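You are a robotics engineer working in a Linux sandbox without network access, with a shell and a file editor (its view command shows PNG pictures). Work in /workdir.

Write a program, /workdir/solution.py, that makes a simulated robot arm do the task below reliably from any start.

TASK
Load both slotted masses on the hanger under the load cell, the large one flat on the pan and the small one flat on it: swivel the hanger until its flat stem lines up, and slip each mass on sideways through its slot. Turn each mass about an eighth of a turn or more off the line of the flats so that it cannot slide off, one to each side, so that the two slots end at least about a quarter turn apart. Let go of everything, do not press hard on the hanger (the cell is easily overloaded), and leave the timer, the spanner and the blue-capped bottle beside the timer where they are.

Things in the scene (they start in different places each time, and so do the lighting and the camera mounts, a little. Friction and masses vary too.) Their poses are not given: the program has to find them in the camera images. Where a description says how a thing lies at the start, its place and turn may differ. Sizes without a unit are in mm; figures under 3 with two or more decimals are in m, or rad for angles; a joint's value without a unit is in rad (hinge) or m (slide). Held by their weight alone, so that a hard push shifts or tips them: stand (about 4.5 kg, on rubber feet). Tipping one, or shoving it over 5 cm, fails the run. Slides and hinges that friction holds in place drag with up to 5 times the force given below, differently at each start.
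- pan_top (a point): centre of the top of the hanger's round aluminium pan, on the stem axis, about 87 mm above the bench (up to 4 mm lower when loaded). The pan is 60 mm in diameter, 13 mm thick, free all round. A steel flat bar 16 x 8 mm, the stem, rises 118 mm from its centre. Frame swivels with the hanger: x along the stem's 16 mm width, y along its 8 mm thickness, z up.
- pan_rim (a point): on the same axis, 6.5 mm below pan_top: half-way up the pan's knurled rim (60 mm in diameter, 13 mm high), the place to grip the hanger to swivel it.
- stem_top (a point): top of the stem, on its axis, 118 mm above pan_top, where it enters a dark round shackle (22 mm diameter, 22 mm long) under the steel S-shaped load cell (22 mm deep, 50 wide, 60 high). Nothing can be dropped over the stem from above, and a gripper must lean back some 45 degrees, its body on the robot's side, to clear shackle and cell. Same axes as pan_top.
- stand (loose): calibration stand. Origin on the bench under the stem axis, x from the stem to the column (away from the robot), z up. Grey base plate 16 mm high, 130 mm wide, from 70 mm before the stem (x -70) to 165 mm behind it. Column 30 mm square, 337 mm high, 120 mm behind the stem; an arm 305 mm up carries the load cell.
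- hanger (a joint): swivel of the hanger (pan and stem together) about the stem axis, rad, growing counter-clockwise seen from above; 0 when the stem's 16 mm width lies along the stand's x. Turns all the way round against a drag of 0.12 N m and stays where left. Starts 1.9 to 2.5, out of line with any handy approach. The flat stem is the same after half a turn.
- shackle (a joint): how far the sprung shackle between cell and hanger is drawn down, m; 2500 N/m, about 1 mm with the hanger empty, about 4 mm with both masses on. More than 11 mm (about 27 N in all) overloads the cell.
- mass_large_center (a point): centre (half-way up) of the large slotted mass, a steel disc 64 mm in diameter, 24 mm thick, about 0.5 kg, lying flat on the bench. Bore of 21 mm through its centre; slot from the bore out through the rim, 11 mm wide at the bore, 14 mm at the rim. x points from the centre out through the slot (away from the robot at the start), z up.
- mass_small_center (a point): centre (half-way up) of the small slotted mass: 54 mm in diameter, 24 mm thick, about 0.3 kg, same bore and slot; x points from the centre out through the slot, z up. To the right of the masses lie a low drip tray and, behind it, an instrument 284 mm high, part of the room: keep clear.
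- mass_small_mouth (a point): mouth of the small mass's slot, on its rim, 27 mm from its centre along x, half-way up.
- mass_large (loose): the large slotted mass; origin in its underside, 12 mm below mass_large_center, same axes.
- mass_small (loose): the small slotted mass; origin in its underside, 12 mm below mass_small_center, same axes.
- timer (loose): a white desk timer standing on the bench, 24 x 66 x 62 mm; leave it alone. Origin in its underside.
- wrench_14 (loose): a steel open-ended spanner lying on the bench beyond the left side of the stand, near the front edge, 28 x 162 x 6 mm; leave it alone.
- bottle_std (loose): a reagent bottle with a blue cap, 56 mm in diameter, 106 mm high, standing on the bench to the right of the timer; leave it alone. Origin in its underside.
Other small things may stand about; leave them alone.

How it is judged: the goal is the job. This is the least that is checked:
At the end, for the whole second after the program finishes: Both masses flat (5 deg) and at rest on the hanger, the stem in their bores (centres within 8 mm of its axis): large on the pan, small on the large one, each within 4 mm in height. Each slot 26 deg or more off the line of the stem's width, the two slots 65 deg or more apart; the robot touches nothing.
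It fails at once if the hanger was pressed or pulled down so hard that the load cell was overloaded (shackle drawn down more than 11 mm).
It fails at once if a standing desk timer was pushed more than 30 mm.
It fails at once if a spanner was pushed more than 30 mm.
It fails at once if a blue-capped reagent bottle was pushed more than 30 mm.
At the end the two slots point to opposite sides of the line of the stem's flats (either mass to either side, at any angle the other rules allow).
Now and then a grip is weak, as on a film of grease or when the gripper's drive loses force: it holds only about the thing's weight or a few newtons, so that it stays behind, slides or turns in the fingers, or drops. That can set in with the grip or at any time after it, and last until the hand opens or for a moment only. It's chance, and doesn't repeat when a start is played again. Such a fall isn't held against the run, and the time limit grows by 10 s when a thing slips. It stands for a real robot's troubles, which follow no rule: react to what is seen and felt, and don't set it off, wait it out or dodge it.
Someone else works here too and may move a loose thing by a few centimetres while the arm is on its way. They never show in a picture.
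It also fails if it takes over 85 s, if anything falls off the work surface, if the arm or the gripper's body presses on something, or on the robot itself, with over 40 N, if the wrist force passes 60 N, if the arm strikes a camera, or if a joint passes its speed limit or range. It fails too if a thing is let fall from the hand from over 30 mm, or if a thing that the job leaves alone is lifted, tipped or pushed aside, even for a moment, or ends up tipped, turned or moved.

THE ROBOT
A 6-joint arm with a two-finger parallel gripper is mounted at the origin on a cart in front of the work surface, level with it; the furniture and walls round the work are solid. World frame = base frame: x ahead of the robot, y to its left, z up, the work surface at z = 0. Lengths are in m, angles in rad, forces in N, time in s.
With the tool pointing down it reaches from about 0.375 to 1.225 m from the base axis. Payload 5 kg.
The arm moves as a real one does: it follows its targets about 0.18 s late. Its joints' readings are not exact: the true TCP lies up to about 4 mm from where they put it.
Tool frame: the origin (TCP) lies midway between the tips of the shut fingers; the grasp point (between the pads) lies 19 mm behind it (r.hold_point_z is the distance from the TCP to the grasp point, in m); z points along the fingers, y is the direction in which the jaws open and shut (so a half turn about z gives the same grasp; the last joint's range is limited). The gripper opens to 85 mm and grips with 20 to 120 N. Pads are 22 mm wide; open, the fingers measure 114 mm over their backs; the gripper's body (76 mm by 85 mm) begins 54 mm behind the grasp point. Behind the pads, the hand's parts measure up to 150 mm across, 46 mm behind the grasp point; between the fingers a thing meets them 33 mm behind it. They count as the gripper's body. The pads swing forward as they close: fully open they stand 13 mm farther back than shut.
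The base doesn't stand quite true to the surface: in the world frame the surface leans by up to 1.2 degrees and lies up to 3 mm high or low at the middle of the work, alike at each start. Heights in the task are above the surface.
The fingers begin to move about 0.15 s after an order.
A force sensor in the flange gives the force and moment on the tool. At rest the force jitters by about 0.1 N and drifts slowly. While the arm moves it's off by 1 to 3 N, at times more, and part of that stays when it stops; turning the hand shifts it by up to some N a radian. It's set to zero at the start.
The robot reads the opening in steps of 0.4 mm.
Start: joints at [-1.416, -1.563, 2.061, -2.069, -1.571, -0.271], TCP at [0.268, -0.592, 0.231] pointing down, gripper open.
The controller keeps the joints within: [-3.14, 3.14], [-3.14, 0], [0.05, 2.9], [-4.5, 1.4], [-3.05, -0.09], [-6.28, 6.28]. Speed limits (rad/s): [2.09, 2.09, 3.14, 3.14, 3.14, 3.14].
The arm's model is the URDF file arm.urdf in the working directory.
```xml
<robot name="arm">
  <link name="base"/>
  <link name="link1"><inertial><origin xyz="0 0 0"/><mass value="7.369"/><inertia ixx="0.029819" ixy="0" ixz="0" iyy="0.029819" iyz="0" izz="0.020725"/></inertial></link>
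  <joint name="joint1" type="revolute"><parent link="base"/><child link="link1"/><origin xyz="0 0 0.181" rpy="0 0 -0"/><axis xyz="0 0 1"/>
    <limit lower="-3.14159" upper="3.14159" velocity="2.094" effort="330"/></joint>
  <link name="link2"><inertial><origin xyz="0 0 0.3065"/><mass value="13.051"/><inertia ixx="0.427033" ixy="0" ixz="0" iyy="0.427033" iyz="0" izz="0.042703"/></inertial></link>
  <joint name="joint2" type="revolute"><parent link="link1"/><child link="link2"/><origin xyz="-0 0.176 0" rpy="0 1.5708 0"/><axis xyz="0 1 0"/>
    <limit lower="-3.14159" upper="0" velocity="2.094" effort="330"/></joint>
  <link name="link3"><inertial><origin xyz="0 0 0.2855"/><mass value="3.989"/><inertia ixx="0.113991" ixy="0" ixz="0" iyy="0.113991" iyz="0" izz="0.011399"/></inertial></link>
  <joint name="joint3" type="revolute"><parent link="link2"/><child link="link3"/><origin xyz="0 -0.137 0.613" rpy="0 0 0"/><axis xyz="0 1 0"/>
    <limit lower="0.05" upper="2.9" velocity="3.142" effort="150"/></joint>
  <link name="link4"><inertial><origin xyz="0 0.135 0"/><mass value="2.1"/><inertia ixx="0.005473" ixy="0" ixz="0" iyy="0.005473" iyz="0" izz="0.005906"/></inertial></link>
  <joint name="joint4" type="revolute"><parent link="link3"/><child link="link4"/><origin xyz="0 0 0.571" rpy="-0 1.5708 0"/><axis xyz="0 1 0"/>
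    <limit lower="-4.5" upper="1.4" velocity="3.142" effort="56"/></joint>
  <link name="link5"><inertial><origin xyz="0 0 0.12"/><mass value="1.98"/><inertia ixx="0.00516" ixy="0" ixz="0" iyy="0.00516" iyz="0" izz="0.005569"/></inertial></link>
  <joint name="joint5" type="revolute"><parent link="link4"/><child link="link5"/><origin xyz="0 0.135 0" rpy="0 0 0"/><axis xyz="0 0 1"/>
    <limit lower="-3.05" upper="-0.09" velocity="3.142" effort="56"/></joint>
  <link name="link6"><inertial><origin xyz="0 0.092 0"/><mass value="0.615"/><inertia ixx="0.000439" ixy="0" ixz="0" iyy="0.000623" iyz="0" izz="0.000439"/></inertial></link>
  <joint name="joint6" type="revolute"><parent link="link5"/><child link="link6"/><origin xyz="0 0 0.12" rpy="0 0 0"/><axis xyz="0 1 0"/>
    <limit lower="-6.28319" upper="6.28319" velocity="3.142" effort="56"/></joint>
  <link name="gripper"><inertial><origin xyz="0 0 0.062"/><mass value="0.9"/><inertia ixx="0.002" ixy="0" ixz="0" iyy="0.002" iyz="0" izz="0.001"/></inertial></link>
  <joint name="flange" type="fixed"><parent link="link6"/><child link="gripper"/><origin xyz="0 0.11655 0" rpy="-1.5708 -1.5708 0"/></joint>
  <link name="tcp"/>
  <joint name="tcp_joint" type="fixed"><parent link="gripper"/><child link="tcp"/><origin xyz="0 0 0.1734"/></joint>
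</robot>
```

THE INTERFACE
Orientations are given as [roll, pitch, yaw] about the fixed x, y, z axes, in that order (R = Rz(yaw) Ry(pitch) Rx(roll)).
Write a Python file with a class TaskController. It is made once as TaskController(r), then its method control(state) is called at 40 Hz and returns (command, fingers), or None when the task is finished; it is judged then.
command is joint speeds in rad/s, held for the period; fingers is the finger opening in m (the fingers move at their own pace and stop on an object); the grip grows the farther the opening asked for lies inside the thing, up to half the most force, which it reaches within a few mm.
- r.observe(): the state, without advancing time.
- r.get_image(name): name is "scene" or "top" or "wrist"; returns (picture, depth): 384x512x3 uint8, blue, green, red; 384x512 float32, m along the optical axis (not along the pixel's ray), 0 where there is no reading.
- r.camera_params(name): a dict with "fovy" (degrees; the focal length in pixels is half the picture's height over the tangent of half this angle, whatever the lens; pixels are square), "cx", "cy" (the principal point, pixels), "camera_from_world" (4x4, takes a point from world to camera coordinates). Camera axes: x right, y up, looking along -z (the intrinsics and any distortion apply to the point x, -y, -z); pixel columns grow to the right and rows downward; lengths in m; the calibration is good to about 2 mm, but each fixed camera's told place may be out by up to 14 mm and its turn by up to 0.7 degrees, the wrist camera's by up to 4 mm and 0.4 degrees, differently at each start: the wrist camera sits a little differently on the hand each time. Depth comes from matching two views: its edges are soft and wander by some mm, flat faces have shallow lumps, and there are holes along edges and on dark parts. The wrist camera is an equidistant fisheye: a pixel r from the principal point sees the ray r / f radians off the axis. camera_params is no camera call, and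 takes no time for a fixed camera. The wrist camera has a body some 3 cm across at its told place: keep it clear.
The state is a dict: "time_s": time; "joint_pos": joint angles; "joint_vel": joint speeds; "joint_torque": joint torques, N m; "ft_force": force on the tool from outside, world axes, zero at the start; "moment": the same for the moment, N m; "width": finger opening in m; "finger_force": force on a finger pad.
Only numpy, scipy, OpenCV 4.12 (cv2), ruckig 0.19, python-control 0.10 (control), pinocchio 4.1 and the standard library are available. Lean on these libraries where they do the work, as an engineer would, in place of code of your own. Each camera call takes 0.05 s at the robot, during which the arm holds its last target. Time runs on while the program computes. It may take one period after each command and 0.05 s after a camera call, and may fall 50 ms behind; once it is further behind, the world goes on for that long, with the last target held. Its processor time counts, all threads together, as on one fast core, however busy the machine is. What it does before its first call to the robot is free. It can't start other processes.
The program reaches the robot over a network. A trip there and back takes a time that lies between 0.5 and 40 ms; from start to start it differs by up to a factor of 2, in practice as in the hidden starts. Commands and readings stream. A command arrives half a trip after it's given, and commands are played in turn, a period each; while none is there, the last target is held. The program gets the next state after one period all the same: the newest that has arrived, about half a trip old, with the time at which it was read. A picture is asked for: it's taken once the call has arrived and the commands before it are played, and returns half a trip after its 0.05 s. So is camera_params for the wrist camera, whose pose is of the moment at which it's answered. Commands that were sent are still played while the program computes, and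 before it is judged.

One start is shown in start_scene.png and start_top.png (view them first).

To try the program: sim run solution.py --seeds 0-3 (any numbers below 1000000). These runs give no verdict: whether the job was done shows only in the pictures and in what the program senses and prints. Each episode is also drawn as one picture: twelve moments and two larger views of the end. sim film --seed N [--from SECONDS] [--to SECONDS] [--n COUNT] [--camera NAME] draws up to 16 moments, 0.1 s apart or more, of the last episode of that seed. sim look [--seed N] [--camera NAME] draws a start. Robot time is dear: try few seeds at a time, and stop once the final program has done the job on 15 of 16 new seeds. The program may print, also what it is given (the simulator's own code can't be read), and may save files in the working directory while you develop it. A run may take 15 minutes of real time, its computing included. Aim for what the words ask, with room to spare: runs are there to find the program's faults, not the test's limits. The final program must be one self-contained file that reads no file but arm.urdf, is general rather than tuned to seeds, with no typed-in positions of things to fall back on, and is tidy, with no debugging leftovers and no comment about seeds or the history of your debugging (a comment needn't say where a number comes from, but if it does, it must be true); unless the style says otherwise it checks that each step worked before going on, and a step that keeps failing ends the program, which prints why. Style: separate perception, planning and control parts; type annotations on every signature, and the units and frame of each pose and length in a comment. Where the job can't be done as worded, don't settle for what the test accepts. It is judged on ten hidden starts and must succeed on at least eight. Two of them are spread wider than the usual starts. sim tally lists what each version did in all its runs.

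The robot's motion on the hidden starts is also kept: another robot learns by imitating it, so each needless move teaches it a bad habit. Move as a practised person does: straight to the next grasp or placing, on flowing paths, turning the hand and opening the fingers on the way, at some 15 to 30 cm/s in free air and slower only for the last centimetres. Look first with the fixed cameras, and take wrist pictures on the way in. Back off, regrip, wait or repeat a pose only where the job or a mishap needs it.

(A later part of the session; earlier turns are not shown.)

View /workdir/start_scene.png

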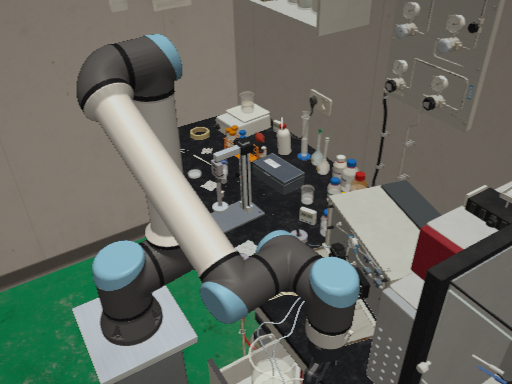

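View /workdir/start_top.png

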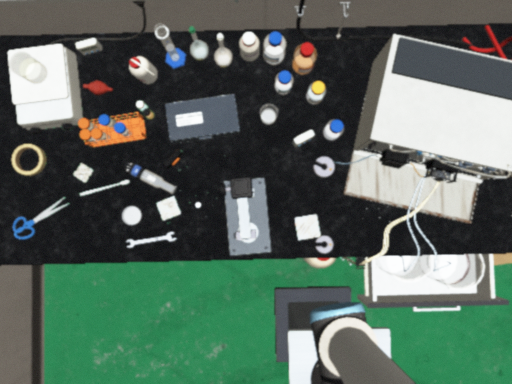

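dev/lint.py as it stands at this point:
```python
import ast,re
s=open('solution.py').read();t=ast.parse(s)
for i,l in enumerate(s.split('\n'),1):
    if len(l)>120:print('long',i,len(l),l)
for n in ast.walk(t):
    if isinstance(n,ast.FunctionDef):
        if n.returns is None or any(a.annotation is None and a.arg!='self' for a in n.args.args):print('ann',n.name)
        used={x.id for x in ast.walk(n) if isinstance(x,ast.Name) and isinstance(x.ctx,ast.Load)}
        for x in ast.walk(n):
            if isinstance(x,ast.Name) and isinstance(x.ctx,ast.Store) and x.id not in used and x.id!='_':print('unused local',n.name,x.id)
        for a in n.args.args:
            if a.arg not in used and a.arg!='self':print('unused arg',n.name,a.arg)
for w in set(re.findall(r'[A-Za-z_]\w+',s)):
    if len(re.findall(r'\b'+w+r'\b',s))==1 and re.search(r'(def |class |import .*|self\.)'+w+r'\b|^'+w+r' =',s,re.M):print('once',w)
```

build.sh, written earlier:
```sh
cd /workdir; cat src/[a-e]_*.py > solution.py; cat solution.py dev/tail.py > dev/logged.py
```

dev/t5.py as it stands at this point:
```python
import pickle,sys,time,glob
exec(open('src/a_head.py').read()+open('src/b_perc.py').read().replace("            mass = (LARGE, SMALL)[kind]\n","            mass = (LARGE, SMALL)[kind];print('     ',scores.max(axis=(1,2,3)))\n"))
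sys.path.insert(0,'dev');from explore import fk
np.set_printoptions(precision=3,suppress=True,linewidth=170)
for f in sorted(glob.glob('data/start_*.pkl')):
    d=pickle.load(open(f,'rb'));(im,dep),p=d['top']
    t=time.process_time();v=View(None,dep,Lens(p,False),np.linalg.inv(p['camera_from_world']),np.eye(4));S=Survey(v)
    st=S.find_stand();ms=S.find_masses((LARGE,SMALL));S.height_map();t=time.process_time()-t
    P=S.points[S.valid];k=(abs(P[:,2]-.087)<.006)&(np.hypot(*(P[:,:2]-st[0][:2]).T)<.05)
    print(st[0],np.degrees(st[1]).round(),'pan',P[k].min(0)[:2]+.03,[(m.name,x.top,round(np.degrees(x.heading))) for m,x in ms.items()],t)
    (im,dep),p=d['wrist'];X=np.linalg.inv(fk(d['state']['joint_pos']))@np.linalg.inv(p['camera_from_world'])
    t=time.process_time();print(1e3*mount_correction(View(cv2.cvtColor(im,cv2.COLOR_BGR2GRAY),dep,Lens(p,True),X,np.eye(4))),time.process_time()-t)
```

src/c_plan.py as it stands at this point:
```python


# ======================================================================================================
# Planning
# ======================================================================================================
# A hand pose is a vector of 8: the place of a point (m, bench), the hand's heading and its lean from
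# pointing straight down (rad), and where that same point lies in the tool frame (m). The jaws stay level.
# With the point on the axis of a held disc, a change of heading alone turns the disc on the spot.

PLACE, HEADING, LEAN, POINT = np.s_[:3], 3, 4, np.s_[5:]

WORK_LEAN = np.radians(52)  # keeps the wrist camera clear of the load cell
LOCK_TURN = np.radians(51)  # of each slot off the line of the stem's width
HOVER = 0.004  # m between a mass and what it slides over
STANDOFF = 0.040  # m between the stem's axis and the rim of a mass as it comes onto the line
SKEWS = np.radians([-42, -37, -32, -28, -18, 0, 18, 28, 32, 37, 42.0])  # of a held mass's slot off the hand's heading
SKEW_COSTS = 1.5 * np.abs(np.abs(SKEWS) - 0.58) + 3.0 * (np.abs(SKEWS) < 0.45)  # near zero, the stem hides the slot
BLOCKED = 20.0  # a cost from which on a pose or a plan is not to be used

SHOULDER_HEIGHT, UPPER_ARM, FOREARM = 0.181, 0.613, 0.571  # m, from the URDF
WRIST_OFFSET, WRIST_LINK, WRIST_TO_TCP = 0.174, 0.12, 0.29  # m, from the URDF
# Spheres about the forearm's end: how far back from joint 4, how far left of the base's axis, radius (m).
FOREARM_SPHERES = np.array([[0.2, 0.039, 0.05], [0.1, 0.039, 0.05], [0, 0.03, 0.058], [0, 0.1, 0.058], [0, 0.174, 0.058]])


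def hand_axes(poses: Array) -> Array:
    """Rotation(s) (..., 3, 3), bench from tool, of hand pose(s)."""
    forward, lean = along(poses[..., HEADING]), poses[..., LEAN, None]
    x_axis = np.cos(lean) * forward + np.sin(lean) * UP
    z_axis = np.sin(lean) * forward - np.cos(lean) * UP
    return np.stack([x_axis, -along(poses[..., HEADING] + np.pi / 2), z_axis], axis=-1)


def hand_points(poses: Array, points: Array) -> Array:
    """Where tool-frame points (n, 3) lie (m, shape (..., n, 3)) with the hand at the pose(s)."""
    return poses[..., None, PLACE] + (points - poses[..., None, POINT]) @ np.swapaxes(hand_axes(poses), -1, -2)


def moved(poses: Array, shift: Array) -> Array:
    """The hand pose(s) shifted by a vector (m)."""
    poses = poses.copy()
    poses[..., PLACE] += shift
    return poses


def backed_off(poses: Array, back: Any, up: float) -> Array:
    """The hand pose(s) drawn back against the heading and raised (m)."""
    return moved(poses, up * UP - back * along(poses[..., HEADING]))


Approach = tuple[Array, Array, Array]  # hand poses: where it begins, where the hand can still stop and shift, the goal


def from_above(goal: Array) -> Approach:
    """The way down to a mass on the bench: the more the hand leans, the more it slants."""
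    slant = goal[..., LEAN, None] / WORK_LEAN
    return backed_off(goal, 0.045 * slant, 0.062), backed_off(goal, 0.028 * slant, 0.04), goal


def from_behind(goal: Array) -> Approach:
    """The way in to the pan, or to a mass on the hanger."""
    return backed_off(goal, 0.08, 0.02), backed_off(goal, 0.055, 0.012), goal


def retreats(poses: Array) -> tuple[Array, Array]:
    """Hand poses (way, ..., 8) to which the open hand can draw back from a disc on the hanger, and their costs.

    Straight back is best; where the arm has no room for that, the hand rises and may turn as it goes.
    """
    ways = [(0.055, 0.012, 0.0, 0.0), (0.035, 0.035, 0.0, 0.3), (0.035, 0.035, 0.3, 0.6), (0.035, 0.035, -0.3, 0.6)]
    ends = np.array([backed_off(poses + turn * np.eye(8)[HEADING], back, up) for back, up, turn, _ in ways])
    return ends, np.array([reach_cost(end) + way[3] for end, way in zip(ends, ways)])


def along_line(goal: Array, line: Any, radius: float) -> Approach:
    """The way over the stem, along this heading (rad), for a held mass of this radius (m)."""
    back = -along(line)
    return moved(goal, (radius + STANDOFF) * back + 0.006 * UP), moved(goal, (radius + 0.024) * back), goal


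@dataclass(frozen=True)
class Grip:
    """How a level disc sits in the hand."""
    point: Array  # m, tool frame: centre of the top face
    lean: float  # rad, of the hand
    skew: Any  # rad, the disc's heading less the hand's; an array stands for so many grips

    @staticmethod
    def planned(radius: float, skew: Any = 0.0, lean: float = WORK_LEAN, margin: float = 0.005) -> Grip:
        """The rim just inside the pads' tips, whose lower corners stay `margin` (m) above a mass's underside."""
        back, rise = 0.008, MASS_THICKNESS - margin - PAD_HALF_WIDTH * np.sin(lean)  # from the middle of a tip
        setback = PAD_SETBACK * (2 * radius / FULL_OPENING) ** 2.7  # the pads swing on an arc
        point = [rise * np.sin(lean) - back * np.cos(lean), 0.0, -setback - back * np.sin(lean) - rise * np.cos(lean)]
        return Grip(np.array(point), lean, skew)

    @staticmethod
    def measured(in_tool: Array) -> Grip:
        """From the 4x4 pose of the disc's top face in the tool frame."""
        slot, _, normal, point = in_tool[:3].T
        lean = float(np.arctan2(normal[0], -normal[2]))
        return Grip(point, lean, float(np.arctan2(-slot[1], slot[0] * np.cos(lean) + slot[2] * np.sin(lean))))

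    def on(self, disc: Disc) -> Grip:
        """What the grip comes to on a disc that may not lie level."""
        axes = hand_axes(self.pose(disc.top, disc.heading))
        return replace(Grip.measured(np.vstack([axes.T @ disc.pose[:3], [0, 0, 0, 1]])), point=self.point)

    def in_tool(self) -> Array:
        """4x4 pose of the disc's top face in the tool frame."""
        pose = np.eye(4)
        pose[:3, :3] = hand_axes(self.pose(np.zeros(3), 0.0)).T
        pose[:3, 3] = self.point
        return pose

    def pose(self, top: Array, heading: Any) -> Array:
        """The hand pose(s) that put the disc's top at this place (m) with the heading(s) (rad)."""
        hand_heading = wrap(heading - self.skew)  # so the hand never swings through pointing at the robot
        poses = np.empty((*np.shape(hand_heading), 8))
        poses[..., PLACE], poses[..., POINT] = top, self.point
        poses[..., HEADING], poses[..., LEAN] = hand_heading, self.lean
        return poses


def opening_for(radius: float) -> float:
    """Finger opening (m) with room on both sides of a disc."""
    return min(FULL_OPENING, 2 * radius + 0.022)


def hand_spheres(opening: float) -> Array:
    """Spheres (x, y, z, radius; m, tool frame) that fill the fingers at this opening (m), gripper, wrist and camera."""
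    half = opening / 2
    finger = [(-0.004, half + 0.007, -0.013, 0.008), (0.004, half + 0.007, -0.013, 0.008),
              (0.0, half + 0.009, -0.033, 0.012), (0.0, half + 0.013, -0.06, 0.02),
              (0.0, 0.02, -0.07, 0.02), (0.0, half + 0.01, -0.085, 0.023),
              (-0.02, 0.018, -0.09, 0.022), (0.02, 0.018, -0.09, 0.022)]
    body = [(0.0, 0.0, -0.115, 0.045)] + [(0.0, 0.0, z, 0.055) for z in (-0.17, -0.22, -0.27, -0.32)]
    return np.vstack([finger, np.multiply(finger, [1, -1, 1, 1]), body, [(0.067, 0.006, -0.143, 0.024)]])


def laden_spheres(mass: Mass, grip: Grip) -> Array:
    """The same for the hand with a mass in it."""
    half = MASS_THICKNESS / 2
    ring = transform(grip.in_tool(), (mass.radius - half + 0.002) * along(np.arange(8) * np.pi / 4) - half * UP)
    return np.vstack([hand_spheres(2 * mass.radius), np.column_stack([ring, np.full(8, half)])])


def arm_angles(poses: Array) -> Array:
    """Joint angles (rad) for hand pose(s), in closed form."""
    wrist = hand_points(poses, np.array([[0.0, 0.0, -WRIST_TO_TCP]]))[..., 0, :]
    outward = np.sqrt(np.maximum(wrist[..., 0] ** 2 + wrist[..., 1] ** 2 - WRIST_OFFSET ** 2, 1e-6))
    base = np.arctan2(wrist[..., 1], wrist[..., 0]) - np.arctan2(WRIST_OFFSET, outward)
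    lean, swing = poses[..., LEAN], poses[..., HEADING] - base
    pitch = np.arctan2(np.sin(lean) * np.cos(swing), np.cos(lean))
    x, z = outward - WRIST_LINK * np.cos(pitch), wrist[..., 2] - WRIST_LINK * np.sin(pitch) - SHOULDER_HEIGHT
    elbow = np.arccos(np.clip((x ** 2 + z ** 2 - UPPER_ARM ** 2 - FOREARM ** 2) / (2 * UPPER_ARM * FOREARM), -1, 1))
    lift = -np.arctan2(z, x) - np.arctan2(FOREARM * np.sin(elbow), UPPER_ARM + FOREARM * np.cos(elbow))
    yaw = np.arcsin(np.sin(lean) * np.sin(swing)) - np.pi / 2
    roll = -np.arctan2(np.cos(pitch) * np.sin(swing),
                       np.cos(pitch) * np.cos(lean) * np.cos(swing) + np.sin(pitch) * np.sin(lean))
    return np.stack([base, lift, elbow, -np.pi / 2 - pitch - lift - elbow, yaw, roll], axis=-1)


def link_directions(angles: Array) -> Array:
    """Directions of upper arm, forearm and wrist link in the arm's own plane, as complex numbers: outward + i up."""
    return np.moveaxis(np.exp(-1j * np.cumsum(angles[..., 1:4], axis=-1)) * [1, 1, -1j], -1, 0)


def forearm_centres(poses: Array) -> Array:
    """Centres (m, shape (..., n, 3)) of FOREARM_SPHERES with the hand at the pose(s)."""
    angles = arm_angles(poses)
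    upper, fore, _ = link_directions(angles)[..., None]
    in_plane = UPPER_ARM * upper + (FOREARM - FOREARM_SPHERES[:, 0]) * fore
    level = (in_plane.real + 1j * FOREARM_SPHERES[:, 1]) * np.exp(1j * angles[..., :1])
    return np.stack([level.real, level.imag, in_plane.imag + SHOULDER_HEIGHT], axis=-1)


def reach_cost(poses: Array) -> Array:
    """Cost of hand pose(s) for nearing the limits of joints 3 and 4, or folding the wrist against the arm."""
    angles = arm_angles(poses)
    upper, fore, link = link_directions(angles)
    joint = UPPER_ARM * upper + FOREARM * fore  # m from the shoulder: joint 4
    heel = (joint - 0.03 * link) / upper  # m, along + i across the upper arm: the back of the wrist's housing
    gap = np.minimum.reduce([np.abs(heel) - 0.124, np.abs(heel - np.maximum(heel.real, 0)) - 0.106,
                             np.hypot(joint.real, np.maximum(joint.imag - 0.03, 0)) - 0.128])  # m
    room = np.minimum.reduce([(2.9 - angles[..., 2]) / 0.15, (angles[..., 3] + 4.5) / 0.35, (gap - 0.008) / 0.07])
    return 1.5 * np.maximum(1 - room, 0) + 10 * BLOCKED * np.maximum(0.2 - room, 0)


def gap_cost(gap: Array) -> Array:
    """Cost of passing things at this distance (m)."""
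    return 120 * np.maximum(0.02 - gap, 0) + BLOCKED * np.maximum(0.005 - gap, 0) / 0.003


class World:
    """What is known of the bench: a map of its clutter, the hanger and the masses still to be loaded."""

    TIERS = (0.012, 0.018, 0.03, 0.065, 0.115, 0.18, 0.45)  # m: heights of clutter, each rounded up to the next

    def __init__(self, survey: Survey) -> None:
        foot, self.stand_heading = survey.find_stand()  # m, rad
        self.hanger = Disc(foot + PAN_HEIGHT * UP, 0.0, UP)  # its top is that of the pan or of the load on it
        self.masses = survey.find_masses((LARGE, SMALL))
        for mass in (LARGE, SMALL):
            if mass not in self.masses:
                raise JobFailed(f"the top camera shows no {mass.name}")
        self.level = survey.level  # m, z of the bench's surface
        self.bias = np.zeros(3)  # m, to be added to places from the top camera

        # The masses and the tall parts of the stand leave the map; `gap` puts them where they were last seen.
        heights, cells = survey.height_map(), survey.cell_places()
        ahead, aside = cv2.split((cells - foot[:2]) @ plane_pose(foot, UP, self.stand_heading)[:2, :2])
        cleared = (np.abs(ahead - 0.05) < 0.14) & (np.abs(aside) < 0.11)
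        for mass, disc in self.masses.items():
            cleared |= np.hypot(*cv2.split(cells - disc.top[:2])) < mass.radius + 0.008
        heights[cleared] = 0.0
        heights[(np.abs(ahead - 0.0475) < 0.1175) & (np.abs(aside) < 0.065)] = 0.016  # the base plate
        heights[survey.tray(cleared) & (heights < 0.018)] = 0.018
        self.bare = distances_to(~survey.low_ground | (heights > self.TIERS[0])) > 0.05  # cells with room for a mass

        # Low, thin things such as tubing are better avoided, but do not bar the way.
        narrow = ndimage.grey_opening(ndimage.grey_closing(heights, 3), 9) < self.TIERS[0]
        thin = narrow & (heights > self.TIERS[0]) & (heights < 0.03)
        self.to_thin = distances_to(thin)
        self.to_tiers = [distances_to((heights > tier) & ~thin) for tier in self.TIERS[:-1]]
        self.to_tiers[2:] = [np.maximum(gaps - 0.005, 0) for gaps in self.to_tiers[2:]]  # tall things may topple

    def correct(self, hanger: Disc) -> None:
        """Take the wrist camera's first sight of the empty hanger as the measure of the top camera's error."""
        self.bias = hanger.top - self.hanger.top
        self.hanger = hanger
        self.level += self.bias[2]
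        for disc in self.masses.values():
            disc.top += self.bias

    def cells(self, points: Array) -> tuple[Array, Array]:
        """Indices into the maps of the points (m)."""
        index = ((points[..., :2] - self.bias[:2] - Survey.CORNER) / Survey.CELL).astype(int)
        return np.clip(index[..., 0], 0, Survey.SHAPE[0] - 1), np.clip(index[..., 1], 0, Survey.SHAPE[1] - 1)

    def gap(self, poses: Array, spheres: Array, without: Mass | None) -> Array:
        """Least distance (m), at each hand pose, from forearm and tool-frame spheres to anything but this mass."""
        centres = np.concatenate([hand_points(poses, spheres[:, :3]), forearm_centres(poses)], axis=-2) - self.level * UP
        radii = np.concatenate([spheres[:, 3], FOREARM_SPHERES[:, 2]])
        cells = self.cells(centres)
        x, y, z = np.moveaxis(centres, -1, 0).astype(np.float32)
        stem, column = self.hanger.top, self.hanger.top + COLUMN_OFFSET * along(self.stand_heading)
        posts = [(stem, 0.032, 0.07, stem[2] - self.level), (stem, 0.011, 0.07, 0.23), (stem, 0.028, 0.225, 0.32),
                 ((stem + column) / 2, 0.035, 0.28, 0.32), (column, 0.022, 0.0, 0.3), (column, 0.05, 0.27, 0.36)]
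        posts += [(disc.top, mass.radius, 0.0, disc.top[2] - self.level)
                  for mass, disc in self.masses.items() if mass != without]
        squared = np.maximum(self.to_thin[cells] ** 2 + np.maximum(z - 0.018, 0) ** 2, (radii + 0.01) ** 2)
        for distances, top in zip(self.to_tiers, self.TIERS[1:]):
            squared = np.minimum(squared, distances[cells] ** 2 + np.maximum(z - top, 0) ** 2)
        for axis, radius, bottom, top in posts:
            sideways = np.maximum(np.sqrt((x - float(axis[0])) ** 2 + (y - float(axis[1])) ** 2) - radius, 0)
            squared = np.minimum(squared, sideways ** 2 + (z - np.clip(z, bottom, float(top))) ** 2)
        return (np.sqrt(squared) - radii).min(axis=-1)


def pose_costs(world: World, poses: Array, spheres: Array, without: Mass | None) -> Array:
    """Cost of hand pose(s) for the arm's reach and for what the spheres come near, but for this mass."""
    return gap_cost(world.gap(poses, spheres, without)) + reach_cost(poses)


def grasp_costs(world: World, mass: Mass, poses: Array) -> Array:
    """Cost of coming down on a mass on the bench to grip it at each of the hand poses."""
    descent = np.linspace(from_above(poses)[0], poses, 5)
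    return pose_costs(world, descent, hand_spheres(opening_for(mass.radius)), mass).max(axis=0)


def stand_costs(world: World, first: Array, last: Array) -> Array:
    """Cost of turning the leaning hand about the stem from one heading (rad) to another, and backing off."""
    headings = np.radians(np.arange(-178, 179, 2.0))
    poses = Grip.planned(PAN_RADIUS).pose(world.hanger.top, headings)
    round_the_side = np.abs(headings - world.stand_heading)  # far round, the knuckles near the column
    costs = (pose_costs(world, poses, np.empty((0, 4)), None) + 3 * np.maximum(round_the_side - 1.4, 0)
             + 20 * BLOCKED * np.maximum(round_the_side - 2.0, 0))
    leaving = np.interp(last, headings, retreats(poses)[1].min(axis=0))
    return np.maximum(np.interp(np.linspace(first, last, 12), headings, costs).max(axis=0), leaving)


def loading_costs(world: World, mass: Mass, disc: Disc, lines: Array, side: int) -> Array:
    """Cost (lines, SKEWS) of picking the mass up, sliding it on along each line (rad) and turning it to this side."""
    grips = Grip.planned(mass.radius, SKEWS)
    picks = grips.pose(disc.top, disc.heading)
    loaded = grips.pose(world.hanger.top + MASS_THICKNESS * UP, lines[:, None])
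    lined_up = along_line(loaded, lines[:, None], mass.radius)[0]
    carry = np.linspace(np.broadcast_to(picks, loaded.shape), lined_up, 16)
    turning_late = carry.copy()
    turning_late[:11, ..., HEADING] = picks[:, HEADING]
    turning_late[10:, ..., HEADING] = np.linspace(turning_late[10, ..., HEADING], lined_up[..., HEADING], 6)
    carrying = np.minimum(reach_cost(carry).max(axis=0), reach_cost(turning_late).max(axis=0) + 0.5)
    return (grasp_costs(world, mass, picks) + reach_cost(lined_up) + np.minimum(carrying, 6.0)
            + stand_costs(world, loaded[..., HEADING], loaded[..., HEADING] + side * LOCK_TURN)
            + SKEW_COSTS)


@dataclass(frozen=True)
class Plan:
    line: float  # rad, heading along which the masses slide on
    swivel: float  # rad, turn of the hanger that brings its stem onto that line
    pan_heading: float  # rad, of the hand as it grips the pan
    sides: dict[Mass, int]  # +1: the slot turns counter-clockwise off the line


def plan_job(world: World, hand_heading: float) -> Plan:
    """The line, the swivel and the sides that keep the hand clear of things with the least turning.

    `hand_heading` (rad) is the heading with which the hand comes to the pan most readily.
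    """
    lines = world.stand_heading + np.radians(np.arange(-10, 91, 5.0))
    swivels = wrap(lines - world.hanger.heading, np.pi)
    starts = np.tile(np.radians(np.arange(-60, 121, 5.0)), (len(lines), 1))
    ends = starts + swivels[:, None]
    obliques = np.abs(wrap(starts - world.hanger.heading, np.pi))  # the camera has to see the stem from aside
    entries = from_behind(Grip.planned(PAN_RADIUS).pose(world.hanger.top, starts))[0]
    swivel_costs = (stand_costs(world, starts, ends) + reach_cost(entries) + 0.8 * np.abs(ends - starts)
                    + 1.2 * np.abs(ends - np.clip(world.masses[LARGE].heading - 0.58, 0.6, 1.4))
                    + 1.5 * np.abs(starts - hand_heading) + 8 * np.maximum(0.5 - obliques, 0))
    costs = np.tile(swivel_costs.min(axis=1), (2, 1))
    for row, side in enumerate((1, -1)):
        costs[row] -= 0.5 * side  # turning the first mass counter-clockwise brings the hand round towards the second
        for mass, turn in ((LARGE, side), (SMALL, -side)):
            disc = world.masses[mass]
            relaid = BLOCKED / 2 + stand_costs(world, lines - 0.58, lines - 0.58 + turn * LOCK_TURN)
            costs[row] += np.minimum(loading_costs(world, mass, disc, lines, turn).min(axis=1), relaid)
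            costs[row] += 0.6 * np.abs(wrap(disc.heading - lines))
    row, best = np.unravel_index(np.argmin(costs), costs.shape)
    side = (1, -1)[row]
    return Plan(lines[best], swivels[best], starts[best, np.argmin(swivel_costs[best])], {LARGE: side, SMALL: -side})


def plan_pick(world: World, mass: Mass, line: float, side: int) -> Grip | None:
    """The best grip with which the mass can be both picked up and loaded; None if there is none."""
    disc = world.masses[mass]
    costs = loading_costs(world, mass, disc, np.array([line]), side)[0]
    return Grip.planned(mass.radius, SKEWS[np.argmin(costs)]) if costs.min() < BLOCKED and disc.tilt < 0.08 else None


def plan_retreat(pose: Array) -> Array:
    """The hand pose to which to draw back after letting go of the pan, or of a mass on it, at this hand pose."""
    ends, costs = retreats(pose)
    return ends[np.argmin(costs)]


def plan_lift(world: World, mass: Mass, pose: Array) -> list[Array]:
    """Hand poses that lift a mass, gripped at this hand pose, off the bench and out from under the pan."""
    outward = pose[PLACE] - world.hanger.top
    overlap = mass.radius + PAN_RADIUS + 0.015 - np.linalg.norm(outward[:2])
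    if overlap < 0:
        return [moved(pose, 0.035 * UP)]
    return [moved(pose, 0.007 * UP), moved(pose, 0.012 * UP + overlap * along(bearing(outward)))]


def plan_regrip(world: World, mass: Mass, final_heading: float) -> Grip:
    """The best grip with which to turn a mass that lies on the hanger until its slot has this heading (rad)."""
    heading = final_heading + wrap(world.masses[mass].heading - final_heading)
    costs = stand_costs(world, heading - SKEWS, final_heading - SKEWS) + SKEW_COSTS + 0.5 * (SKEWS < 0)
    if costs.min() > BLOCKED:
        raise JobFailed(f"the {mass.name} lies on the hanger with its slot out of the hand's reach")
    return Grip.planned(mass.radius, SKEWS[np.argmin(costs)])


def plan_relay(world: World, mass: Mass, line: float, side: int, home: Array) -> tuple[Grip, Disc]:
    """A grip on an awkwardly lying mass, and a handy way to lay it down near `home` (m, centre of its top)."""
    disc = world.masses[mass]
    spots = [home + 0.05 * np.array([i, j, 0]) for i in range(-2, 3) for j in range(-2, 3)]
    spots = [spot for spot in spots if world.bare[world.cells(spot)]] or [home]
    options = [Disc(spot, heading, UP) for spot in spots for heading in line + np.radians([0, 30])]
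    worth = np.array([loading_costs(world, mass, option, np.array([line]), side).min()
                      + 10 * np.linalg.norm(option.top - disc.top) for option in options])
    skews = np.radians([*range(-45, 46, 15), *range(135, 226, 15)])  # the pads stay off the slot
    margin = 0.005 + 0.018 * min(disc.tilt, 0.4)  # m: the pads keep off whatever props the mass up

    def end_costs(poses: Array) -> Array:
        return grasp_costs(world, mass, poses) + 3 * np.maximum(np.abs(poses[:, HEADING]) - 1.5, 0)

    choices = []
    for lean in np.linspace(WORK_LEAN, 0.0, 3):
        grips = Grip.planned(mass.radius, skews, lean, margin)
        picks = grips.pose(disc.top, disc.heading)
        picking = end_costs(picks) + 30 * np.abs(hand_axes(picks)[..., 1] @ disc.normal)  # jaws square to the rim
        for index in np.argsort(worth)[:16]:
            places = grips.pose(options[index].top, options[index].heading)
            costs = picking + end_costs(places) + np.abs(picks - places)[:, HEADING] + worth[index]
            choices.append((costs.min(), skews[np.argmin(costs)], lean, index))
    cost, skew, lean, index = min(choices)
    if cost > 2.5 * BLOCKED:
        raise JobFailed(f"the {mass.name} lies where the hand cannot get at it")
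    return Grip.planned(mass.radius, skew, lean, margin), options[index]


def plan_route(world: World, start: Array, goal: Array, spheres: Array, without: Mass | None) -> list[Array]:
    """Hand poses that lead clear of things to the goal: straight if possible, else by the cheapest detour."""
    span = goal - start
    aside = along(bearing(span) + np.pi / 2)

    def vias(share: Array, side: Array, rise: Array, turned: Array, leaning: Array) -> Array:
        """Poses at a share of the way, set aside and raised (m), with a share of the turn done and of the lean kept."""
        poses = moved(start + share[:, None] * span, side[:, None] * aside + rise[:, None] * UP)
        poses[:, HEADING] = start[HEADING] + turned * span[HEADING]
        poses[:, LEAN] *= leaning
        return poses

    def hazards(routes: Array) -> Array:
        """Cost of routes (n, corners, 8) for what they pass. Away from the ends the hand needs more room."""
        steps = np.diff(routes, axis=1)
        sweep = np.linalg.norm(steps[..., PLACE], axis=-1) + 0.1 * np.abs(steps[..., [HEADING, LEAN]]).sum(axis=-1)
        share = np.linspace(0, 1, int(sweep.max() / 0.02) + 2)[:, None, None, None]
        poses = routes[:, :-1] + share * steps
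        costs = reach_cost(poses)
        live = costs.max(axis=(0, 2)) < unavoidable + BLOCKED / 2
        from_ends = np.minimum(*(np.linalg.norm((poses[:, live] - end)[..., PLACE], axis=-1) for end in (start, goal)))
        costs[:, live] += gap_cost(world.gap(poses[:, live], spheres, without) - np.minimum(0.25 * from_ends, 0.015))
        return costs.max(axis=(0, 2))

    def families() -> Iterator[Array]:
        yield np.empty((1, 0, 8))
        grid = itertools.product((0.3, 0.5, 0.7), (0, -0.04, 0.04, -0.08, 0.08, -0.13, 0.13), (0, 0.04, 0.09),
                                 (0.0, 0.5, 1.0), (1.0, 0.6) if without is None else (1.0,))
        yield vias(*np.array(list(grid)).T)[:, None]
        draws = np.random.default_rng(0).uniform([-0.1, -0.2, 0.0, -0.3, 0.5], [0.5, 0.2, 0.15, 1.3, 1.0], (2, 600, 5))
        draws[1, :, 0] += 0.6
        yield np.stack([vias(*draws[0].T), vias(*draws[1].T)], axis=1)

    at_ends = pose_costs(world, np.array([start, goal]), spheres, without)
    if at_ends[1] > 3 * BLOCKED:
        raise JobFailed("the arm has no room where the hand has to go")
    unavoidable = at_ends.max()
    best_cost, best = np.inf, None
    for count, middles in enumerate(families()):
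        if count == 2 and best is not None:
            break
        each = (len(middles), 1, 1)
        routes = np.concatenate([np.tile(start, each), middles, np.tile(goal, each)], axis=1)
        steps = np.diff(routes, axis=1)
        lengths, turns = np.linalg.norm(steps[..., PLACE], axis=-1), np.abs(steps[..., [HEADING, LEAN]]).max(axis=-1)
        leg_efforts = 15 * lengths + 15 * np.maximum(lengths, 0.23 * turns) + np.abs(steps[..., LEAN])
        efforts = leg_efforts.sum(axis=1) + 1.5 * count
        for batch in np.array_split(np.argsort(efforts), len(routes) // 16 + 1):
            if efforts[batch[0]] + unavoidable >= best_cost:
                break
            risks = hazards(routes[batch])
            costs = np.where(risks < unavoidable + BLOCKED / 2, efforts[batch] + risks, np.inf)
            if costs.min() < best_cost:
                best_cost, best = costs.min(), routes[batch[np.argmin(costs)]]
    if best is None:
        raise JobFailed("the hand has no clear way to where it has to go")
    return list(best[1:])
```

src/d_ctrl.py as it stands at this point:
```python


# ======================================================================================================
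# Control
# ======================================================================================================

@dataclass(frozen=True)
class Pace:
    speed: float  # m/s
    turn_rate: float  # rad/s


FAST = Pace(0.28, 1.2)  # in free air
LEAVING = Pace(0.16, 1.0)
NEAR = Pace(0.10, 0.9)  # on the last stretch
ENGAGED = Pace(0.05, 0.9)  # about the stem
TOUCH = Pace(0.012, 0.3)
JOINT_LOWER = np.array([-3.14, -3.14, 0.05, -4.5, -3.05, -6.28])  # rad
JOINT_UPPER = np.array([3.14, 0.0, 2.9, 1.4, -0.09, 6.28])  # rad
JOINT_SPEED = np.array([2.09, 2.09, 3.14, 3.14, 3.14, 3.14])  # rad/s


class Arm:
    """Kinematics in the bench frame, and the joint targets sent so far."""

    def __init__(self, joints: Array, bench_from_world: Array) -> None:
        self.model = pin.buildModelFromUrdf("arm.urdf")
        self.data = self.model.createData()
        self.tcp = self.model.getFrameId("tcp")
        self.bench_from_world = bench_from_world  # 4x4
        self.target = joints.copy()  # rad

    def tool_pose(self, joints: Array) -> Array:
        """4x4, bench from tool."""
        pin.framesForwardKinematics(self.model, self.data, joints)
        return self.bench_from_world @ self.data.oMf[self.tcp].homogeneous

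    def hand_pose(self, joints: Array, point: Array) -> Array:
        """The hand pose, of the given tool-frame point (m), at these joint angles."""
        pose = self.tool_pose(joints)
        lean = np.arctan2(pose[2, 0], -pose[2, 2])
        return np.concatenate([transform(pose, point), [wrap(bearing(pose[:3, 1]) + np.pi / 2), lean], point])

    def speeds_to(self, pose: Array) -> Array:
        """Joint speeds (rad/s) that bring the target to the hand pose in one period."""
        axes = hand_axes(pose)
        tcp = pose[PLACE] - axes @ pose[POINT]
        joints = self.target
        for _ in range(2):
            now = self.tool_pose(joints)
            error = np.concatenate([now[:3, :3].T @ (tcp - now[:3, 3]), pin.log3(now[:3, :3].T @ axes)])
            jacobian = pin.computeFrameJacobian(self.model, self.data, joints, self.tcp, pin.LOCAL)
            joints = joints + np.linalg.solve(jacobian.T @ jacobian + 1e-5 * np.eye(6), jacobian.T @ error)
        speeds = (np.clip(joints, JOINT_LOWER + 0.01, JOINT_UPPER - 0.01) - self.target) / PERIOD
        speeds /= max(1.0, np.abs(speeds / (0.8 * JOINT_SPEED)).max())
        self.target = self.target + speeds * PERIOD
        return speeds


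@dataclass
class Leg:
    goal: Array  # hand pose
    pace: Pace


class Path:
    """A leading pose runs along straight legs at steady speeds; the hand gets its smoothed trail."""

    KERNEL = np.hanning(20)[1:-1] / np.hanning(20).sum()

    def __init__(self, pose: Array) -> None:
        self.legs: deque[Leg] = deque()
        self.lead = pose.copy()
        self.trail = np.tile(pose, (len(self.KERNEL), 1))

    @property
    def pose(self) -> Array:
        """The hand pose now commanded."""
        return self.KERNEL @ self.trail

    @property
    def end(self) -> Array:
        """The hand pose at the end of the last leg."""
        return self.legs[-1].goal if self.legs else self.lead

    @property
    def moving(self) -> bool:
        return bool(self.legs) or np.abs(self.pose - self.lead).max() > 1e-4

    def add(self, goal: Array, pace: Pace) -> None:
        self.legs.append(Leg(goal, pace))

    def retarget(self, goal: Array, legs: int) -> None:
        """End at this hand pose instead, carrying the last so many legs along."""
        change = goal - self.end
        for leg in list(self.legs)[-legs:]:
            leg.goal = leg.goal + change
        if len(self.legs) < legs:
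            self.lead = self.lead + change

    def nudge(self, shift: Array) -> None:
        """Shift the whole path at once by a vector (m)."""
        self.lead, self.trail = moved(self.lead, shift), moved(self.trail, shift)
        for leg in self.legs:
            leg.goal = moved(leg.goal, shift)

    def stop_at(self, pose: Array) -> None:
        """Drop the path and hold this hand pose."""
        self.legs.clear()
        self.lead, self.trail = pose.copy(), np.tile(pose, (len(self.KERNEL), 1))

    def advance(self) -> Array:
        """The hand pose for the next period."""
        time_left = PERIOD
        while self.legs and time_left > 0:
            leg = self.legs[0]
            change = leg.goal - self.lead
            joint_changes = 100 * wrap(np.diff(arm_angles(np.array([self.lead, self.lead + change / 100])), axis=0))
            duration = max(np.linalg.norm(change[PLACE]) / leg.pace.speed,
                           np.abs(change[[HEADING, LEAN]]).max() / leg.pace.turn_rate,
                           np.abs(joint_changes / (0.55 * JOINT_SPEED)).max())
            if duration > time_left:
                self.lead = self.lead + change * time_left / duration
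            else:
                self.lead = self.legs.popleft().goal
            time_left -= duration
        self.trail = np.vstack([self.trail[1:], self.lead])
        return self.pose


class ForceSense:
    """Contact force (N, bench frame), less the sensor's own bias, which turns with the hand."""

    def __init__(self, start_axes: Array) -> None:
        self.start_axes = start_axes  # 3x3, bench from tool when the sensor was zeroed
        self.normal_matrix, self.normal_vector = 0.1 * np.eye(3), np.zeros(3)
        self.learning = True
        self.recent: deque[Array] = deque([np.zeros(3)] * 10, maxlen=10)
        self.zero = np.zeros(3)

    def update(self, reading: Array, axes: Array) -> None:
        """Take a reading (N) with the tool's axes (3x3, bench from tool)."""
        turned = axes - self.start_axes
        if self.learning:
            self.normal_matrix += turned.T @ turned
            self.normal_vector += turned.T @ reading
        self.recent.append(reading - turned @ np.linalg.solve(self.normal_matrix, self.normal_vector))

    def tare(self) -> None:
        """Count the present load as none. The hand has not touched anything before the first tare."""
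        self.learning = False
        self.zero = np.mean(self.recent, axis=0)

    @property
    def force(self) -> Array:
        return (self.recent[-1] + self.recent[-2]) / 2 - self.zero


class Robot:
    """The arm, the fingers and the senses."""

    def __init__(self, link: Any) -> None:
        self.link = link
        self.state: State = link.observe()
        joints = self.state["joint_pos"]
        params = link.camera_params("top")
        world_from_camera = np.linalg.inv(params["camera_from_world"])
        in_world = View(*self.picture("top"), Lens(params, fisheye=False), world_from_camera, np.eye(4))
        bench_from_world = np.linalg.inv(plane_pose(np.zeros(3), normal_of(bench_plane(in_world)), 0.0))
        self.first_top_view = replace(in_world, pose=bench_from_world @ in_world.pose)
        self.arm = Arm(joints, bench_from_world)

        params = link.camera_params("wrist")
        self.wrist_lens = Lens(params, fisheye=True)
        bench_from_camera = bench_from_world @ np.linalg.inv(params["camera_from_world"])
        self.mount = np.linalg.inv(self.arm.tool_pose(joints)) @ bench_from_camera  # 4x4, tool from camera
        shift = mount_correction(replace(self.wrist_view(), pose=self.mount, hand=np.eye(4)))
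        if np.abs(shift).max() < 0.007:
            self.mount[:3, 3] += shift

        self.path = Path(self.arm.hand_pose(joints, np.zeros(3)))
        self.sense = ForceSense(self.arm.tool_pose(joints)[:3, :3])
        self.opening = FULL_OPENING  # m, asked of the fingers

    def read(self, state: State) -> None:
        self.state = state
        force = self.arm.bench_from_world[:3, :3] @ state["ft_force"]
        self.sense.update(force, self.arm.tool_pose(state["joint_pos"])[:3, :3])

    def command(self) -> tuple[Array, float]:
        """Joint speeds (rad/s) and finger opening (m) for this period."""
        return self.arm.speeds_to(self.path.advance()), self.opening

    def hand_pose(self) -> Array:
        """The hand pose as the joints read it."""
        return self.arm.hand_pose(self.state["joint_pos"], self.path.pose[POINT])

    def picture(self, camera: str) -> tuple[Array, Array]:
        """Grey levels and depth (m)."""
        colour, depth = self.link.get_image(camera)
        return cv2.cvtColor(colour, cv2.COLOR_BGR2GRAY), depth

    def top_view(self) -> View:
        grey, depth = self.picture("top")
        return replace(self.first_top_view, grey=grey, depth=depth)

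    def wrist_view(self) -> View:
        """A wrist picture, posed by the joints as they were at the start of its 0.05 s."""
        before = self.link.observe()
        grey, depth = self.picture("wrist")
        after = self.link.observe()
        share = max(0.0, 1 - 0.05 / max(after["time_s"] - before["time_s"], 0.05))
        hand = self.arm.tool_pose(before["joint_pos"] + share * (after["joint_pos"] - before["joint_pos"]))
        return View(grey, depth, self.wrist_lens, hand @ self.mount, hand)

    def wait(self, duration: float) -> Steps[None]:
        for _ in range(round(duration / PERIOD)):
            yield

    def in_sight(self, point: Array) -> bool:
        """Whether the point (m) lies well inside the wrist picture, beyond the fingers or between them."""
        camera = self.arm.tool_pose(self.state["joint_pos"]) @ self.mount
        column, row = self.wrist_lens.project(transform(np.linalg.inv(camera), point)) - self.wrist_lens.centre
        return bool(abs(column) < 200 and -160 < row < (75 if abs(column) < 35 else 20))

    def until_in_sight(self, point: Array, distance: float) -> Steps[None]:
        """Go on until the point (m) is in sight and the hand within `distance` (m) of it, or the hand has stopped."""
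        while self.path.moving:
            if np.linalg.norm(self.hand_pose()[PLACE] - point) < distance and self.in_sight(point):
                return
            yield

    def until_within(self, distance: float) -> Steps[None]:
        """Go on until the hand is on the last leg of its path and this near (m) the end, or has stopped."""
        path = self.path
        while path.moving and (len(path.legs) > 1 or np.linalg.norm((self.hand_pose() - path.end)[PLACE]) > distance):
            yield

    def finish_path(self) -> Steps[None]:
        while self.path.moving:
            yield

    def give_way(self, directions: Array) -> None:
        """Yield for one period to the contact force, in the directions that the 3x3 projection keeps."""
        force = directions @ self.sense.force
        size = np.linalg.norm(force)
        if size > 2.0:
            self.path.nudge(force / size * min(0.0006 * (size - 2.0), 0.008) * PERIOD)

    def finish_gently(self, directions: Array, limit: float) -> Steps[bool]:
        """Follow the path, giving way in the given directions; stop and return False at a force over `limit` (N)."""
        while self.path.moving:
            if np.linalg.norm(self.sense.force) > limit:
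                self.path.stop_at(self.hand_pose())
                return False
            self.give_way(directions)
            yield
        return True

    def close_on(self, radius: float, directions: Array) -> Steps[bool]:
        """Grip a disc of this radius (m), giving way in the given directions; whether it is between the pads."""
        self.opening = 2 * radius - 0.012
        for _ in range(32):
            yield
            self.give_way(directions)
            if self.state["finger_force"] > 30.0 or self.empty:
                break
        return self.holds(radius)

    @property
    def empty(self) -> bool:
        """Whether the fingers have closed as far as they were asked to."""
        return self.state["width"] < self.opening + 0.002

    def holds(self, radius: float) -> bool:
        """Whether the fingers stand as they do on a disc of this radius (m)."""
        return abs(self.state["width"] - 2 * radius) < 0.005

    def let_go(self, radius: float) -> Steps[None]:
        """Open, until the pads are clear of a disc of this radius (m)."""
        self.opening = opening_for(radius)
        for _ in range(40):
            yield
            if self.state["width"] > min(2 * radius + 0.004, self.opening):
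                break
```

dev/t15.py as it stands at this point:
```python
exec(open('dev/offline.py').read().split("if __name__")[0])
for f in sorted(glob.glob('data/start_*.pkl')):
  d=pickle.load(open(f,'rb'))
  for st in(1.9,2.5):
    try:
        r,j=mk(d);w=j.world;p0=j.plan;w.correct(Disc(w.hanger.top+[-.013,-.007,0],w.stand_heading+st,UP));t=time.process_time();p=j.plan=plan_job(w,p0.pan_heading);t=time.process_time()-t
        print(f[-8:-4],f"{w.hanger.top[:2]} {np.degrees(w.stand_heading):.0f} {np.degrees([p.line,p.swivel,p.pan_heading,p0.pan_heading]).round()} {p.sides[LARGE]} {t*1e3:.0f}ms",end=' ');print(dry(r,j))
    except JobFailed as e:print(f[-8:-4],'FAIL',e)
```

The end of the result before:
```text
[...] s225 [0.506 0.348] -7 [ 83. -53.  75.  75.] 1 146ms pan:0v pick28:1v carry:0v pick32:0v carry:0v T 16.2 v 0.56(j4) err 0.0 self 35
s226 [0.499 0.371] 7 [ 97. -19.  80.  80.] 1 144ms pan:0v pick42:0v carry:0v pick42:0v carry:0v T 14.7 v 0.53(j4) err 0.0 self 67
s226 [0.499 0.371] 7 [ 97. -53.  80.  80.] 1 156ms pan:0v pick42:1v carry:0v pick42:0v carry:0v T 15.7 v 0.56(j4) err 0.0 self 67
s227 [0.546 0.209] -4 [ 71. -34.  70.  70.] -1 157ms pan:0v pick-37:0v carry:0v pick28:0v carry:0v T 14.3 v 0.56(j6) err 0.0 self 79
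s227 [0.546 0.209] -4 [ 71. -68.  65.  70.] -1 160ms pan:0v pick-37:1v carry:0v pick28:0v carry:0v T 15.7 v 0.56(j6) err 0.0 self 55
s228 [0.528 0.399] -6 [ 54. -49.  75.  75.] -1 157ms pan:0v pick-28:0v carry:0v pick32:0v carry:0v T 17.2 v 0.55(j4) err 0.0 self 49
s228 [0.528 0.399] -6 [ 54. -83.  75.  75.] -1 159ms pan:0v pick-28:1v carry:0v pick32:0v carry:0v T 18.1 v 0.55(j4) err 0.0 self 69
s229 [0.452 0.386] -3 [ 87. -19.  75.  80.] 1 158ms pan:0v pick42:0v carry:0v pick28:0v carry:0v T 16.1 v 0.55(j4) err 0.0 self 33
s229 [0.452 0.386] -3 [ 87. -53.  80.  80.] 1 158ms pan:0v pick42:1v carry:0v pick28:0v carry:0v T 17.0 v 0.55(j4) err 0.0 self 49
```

```bash
cd /workdir && python - <<'E'
F=['src/b_perc.py','src/c_plan.py','src/d_ctrl.py','src/e_job.py']
def sub(a,b,k=1):
    n=0
    for f in F:
        s=open(f).read();n+=s.count(a);open(f,'w').write(s.replace(a,b))
    assert n==k,(a,n)
def between(f,a,b,new):
    s=open(f).read();i=s.index(a);j=s.index(b,i) if b else len(s);open(f,'w').write(s[:i]+new+s[j:])
sub('''np.array([[0.2, 0.039, 0.05], [0.1, 0.039, 0.05], [0, 0.03, 0.058], [0, 0.1,''','''np.array([[0.2, 0.039, 0.05], [0.1, 0.039, 0.05],
                            [0, 0.03, 0.058], [0, 0.1,''')
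sub('''        centres = np.concatenate([hand_points(poses, spheres[:, :3]), forearm_centres(poses)], axis=-2) - self.level * UP
''','''        centres = np.concatenate([hand_points(poses, spheres[:, :3]), forearm_centres(poses)], axis=-2)
        centres -= self.level * UP
''')
between(F[1],"def stand_costs(","@dataclass(frozen=True)\nclass Plan",'''class Turning:
    """What it costs to have the leaning hand at the hanger, by its heading."""

    HEADINGS = np.radians(np.arange(-100, 141, 2.0))  # rad; both ends are blocked

    def __init__(self, world: World) -> None:
        poses = Grip.planned(PAN_RADIUS).pose(world.hanger.top, self.HEADINGS)
        round_the_side = np.abs(self.HEADINGS - world.stand_heading)  # far round, the knuckles near the column
        self.staying = (pose_costs(world, poses, np.empty((0, 4)), None) + 3 * np.maximum(round_the_side - 1.4, 0)
                        + 20 * BLOCKED * np.maximum(round_the_side - 2.0, 0))
        self.leaving = retreats(poses)[1].min(axis=0)

    def costs(self, first: Array, last: Array) -> Array:
        """Cost of turning about the stem from one heading (rad) to another, and drawing back."""
        turning = np.interp(np.linspace(*np.broadcast_arrays(first, last), 12), self.HEADINGS, self.staying).max(axis=0)
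        return np.maximum(turning, np.interp(last, self.HEADINGS, self.leaving))


def loading_costs(world: World, turning: Turning, mass: Mass, disc: Disc, lines: Array, side: Any) -> Array:
    """Cost (..., lines, SKEWS) of picking the mass up, sliding it on along each line (rad) and turning it to a side."""
    grips = Grip.planned(mass.radius, SKEWS)
    picks = grips.pose(disc.top, disc.heading)
    loaded = grips.pose(world.hanger.top + MASS_THICKNESS * UP, lines[:, None])
    lined_up = along_line(loaded, lines[:, None], mass.radius)[0]
    carry = np.linspace(np.broadcast_to(picks, loaded.shape), lined_up, 10)
    turning_late = carry.copy()
    turning_late[:7, ..., HEADING] = picks[:, HEADING]
    turning_late[6:, ..., HEADING] = np.linspace(turning_late[6, ..., HEADING], lined_up[..., HEADING], 4)
    carrying = np.minimum(reach_cost(carry).max(axis=0), reach_cost(turning_late).max(axis=0) + 0.5)
    return (grasp_costs(world, mass, picks) + reach_cost(lined_up) + np.minimum(carrying, 6.0) + SKEW_COSTS
            + turning.costs(loaded[..., HEADING], loaded[..., HEADING] + side * LOCK_TURN))


''')
sub("    swivels = wrap(lines - world.hanger.heading, np.pi)\n","    swivels, turning = wrap(lines - world.hanger.heading, np.pi), Turning(world)\n")
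sub("(stand_costs(world, starts, ends)","(turning.costs(starts, ends)")
sub("1.5 * np.abs(starts - hand_heading)","2.5 * np.abs(starts - hand_heading)")
between(F[1],"    costs = np.tile(swivel_costs.min","    return Plan(lines",'''    sides = np.array([1, -1])[:, None, None]  # counter-clockwise first brings the hand round towards the second mass
    costs = swivel_costs.min(axis=1) - 0.5 * sides[..., 0]
    for mass, turns in ((LARGE, sides), (SMALL, -sides)):
        disc, headings = world.masses[mass], lines[:, None] - SKEWS
        relaid = BLOCKED / 2 + SKEW_COSTS + turning.costs(headings, headings + turns * LOCK_TURN)
        costs += np.minimum(loading_costs(world, turning, mass, disc, lines, turns), relaid).min(axis=-1)
        costs += 0.6 * np.abs(wrap(disc.heading - lines))
    row, best = np.unravel_index(np.argmin(costs), costs.shape)
    side = sides[row].item()
''')
sub("loading_costs(world, mass, disc, np.array([line]), side)[0]","loading_costs(world, Turning(world), mass, disc, np.array([line]), side)[0]")
sub("stand_costs(world, heading - SKEWS,","Turning(world).costs(heading - SKEWS,")
sub("    worth = np.array([loading_costs(world, mass,","    turning = Turning(world)\n    worth = np.array([loading_costs(world, turning, mass,")
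E
sh dev/build.sh; python dev/lint.py; export OMP_NUM_THREADS=1
cat > dev/t18.py <<'E'
exec(open('dev/offline.py').read().split("if __name__")[0])
d=pickle.load(open('data/start_s210.pkl','rb'))
r,j=mk(d);w=j.world;w.correct(Disc(w.hanger.top+[-.013,-.007,0],2.2,UP));T=Turning(w)
np.set_printoptions(precision=0)
print(np.c_[np.degrees(T.HEADINGS),T.staying,T.leaving][::3].T)
L=np.radians(np.arange(60,96,5.))
for m in(LARGE,SMALL):
  x=w.masses[m];print(m.name,grasp_costs(w,m,Grip.planned(m.radius,SKEWS).pose(x.top,x.heading)))
  for s in(1,-1):print(s,loading_costs(w,T,m,x,L,s).min(1))
t=time.process_time();p=plan_job(w,1.3);print(time.process_time()-t,p)
E
python dev/t18.py; python dev/t15.py | sed 's#/[0-9]*ms##g' > /tmp/t15.txt; grep -E 'FAIL|RELAY|s210|s105|s204|^.240|pick-?(0|18):' /tmp/t15.txt
```

```text
once TaskController
once pinocchio
once annotations
once numpy
[[-100.  -94.  -88.  -82.  -76.  -70.  -64.  -58.  -52.  -46.  -40.  -34.  -28.  -22.  -16.  -10.   -4.    2.    8.   14.   20.   26.   32.   38.   44.   50.   56.
    62.   68.   74.   80.   86.   92.   98.  104.  110.  116.  122.  128.  134.  140.]
 [ 332.  309.  228.  114.    1.    0.    0.    0.    0.    0.    0.    0.    0.    0.    0.    1.    1.    1.   38.   70.  106.  135.  153.  152.  126.   75.    5.
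     1.    0.    0.    0.    0.    0.    1.    1.    1.    2.   26.   68.  110.  153.]
 [   0.    0.    0.    0.    0.    0.    0.    0.    0.    0.    0.    0.    0.    0.    1.    1.    1.    1.    2.   45.  110.  139.   60.    2.    1.    1.    1.
     1.    0.    0.    0.    0.    0.    0.    0.    0.    0.    0.    0.    0.    0.]]
large mass [409. 409. 409. 409. 185.   1.   5.  10.  10.   8.   2.]
1 [ 8.  7. 24. 12. 10. 10. 12.  9.]
-1 [160. 159. 159. 159. 160. 160. 154. 131.]
small mass [409. 409. 409. 409. 409. 175.   0.   0.   0.   0.   0.]
1 [181. 181.  59.   7.   5.   4.   2.   2.]
-1 [309. 232. 160. 159. 156. 156. 155. 155.]
0.045735558999999704 Plan(line=np.float64(1.553029915903593), swivel=np.float64(-0.6469700840964072), pan_heading=np.float64(1.6580627893946132), sides={Mass(name='large mass', radius=0.032, weight=4.9): -1, Mass(name='small mass', radius=0.027, weight=2.9): 1})
.240 [0.533 0.262] -4 [ 81. -24.  75.  75.] 1 29ms pan:0v pick32:0v carry:0v pick-28:0v carry:0v T 13.6 v 0.55(j4) err 0.0 self 89
.240 [0.533 0.262] -4 [ 61. -78.  75.  75.] 1 32ms pan:0v pick42:1v carry:0v pick-28:0v carry:0v T 15.6 v 0.55(j4) err 0.0 self 50
s105 [0.459 0.305] 0 [ 90. -19.  80.  85.] 1 42ms pan:0v pick28:0v carry:0v pick28:0v carry:0v T 15.1 v 0.55(j4) err 0.0 self 57
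s105 [0.459 0.305] 0 [ 90. -53.  85.  85.] 1 42ms pan:0v pick28:1v carry:0v pick28:0v carry:0v T 16.1 v 0.56(j4) err 0.0 self 37
s203 [0.52  0.344] -5 [ 85. -19.  75.  75.] 1 44ms pan:0v RELAY pick32:0v carry:0v pick28:0v carry:0v T 15.5 v 0.53(j4) err 0.0 self 74
s203 [0.52  0.344] -5 [ 85. -53.  75.  75.] 1 44ms pan:0v RELAY pick32:1v carry:0v pick28:0v carry:0v T 16.5 v 0.56(j4) err 0.0 self 74
s204 [0.536 0.341] -6 [ 49. -54.  75.  75.] 1 42ms pan:0v pick42:1v carry:0v pick-28:0v carry:0v T 16.9 v 0.55(j5) err 0.0 self 74
s204 [0.536 0.341] -6 [ 49. -88.  75.  75.] 1 34ms pan:0v pick42:1v carry:0v pick-28:0v carry:0v T 18.0 v 0.56(j1) err 0.0 self 67
s210 [0.449 0.189] 4 [ 89. -24.  85. 100.] -1 25ms pan:0v RELAY pick-28:0v carry:0v pick32:0v carry:0v T 13.6 v 0.55(j4) err 0.0 self 57
s210 [0.449 0.189] 4 [ 89. -58. 115. 100.] -1 34ms pan:0v RELAY pick-28:0v carry:0v pick32:0v carry:0v T 14.4 v 0.55(j4) err 0.0 self 43
s211 [0.469 0.381] 3 [ 93. -19.  80.  80.] 1 33ms pan:0v pick37:0v carry:0v RELAY pick32:0v carry:0v T 14.7 v 0.54(j4) err 0.0 self 52
s211 [0.469 0.381] 3 [ 93. -53.  80.  80.] 1 24ms pan:0v pick37:1v carry:0v RELAY pick32:0v carry:0v T 15.8 v 0.55(j4) err 0.0 self 52
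s220 [0.548 0.286] 10 [ 90. -29.  75.  75.] -1 39ms pan:0v pick18:0v carry:0v pick42:0v carry:0v T 14.7 v 0.55(j4) err 0.0 self 53
s220 [0.548 0.286] 10 [ 85. -68.  75.  75.] -1 41ms pan:0v pick18:0v carry:0v pick42:0v carry:0v T 16.3 v 0.56(j6) err 0.0 self 46
```

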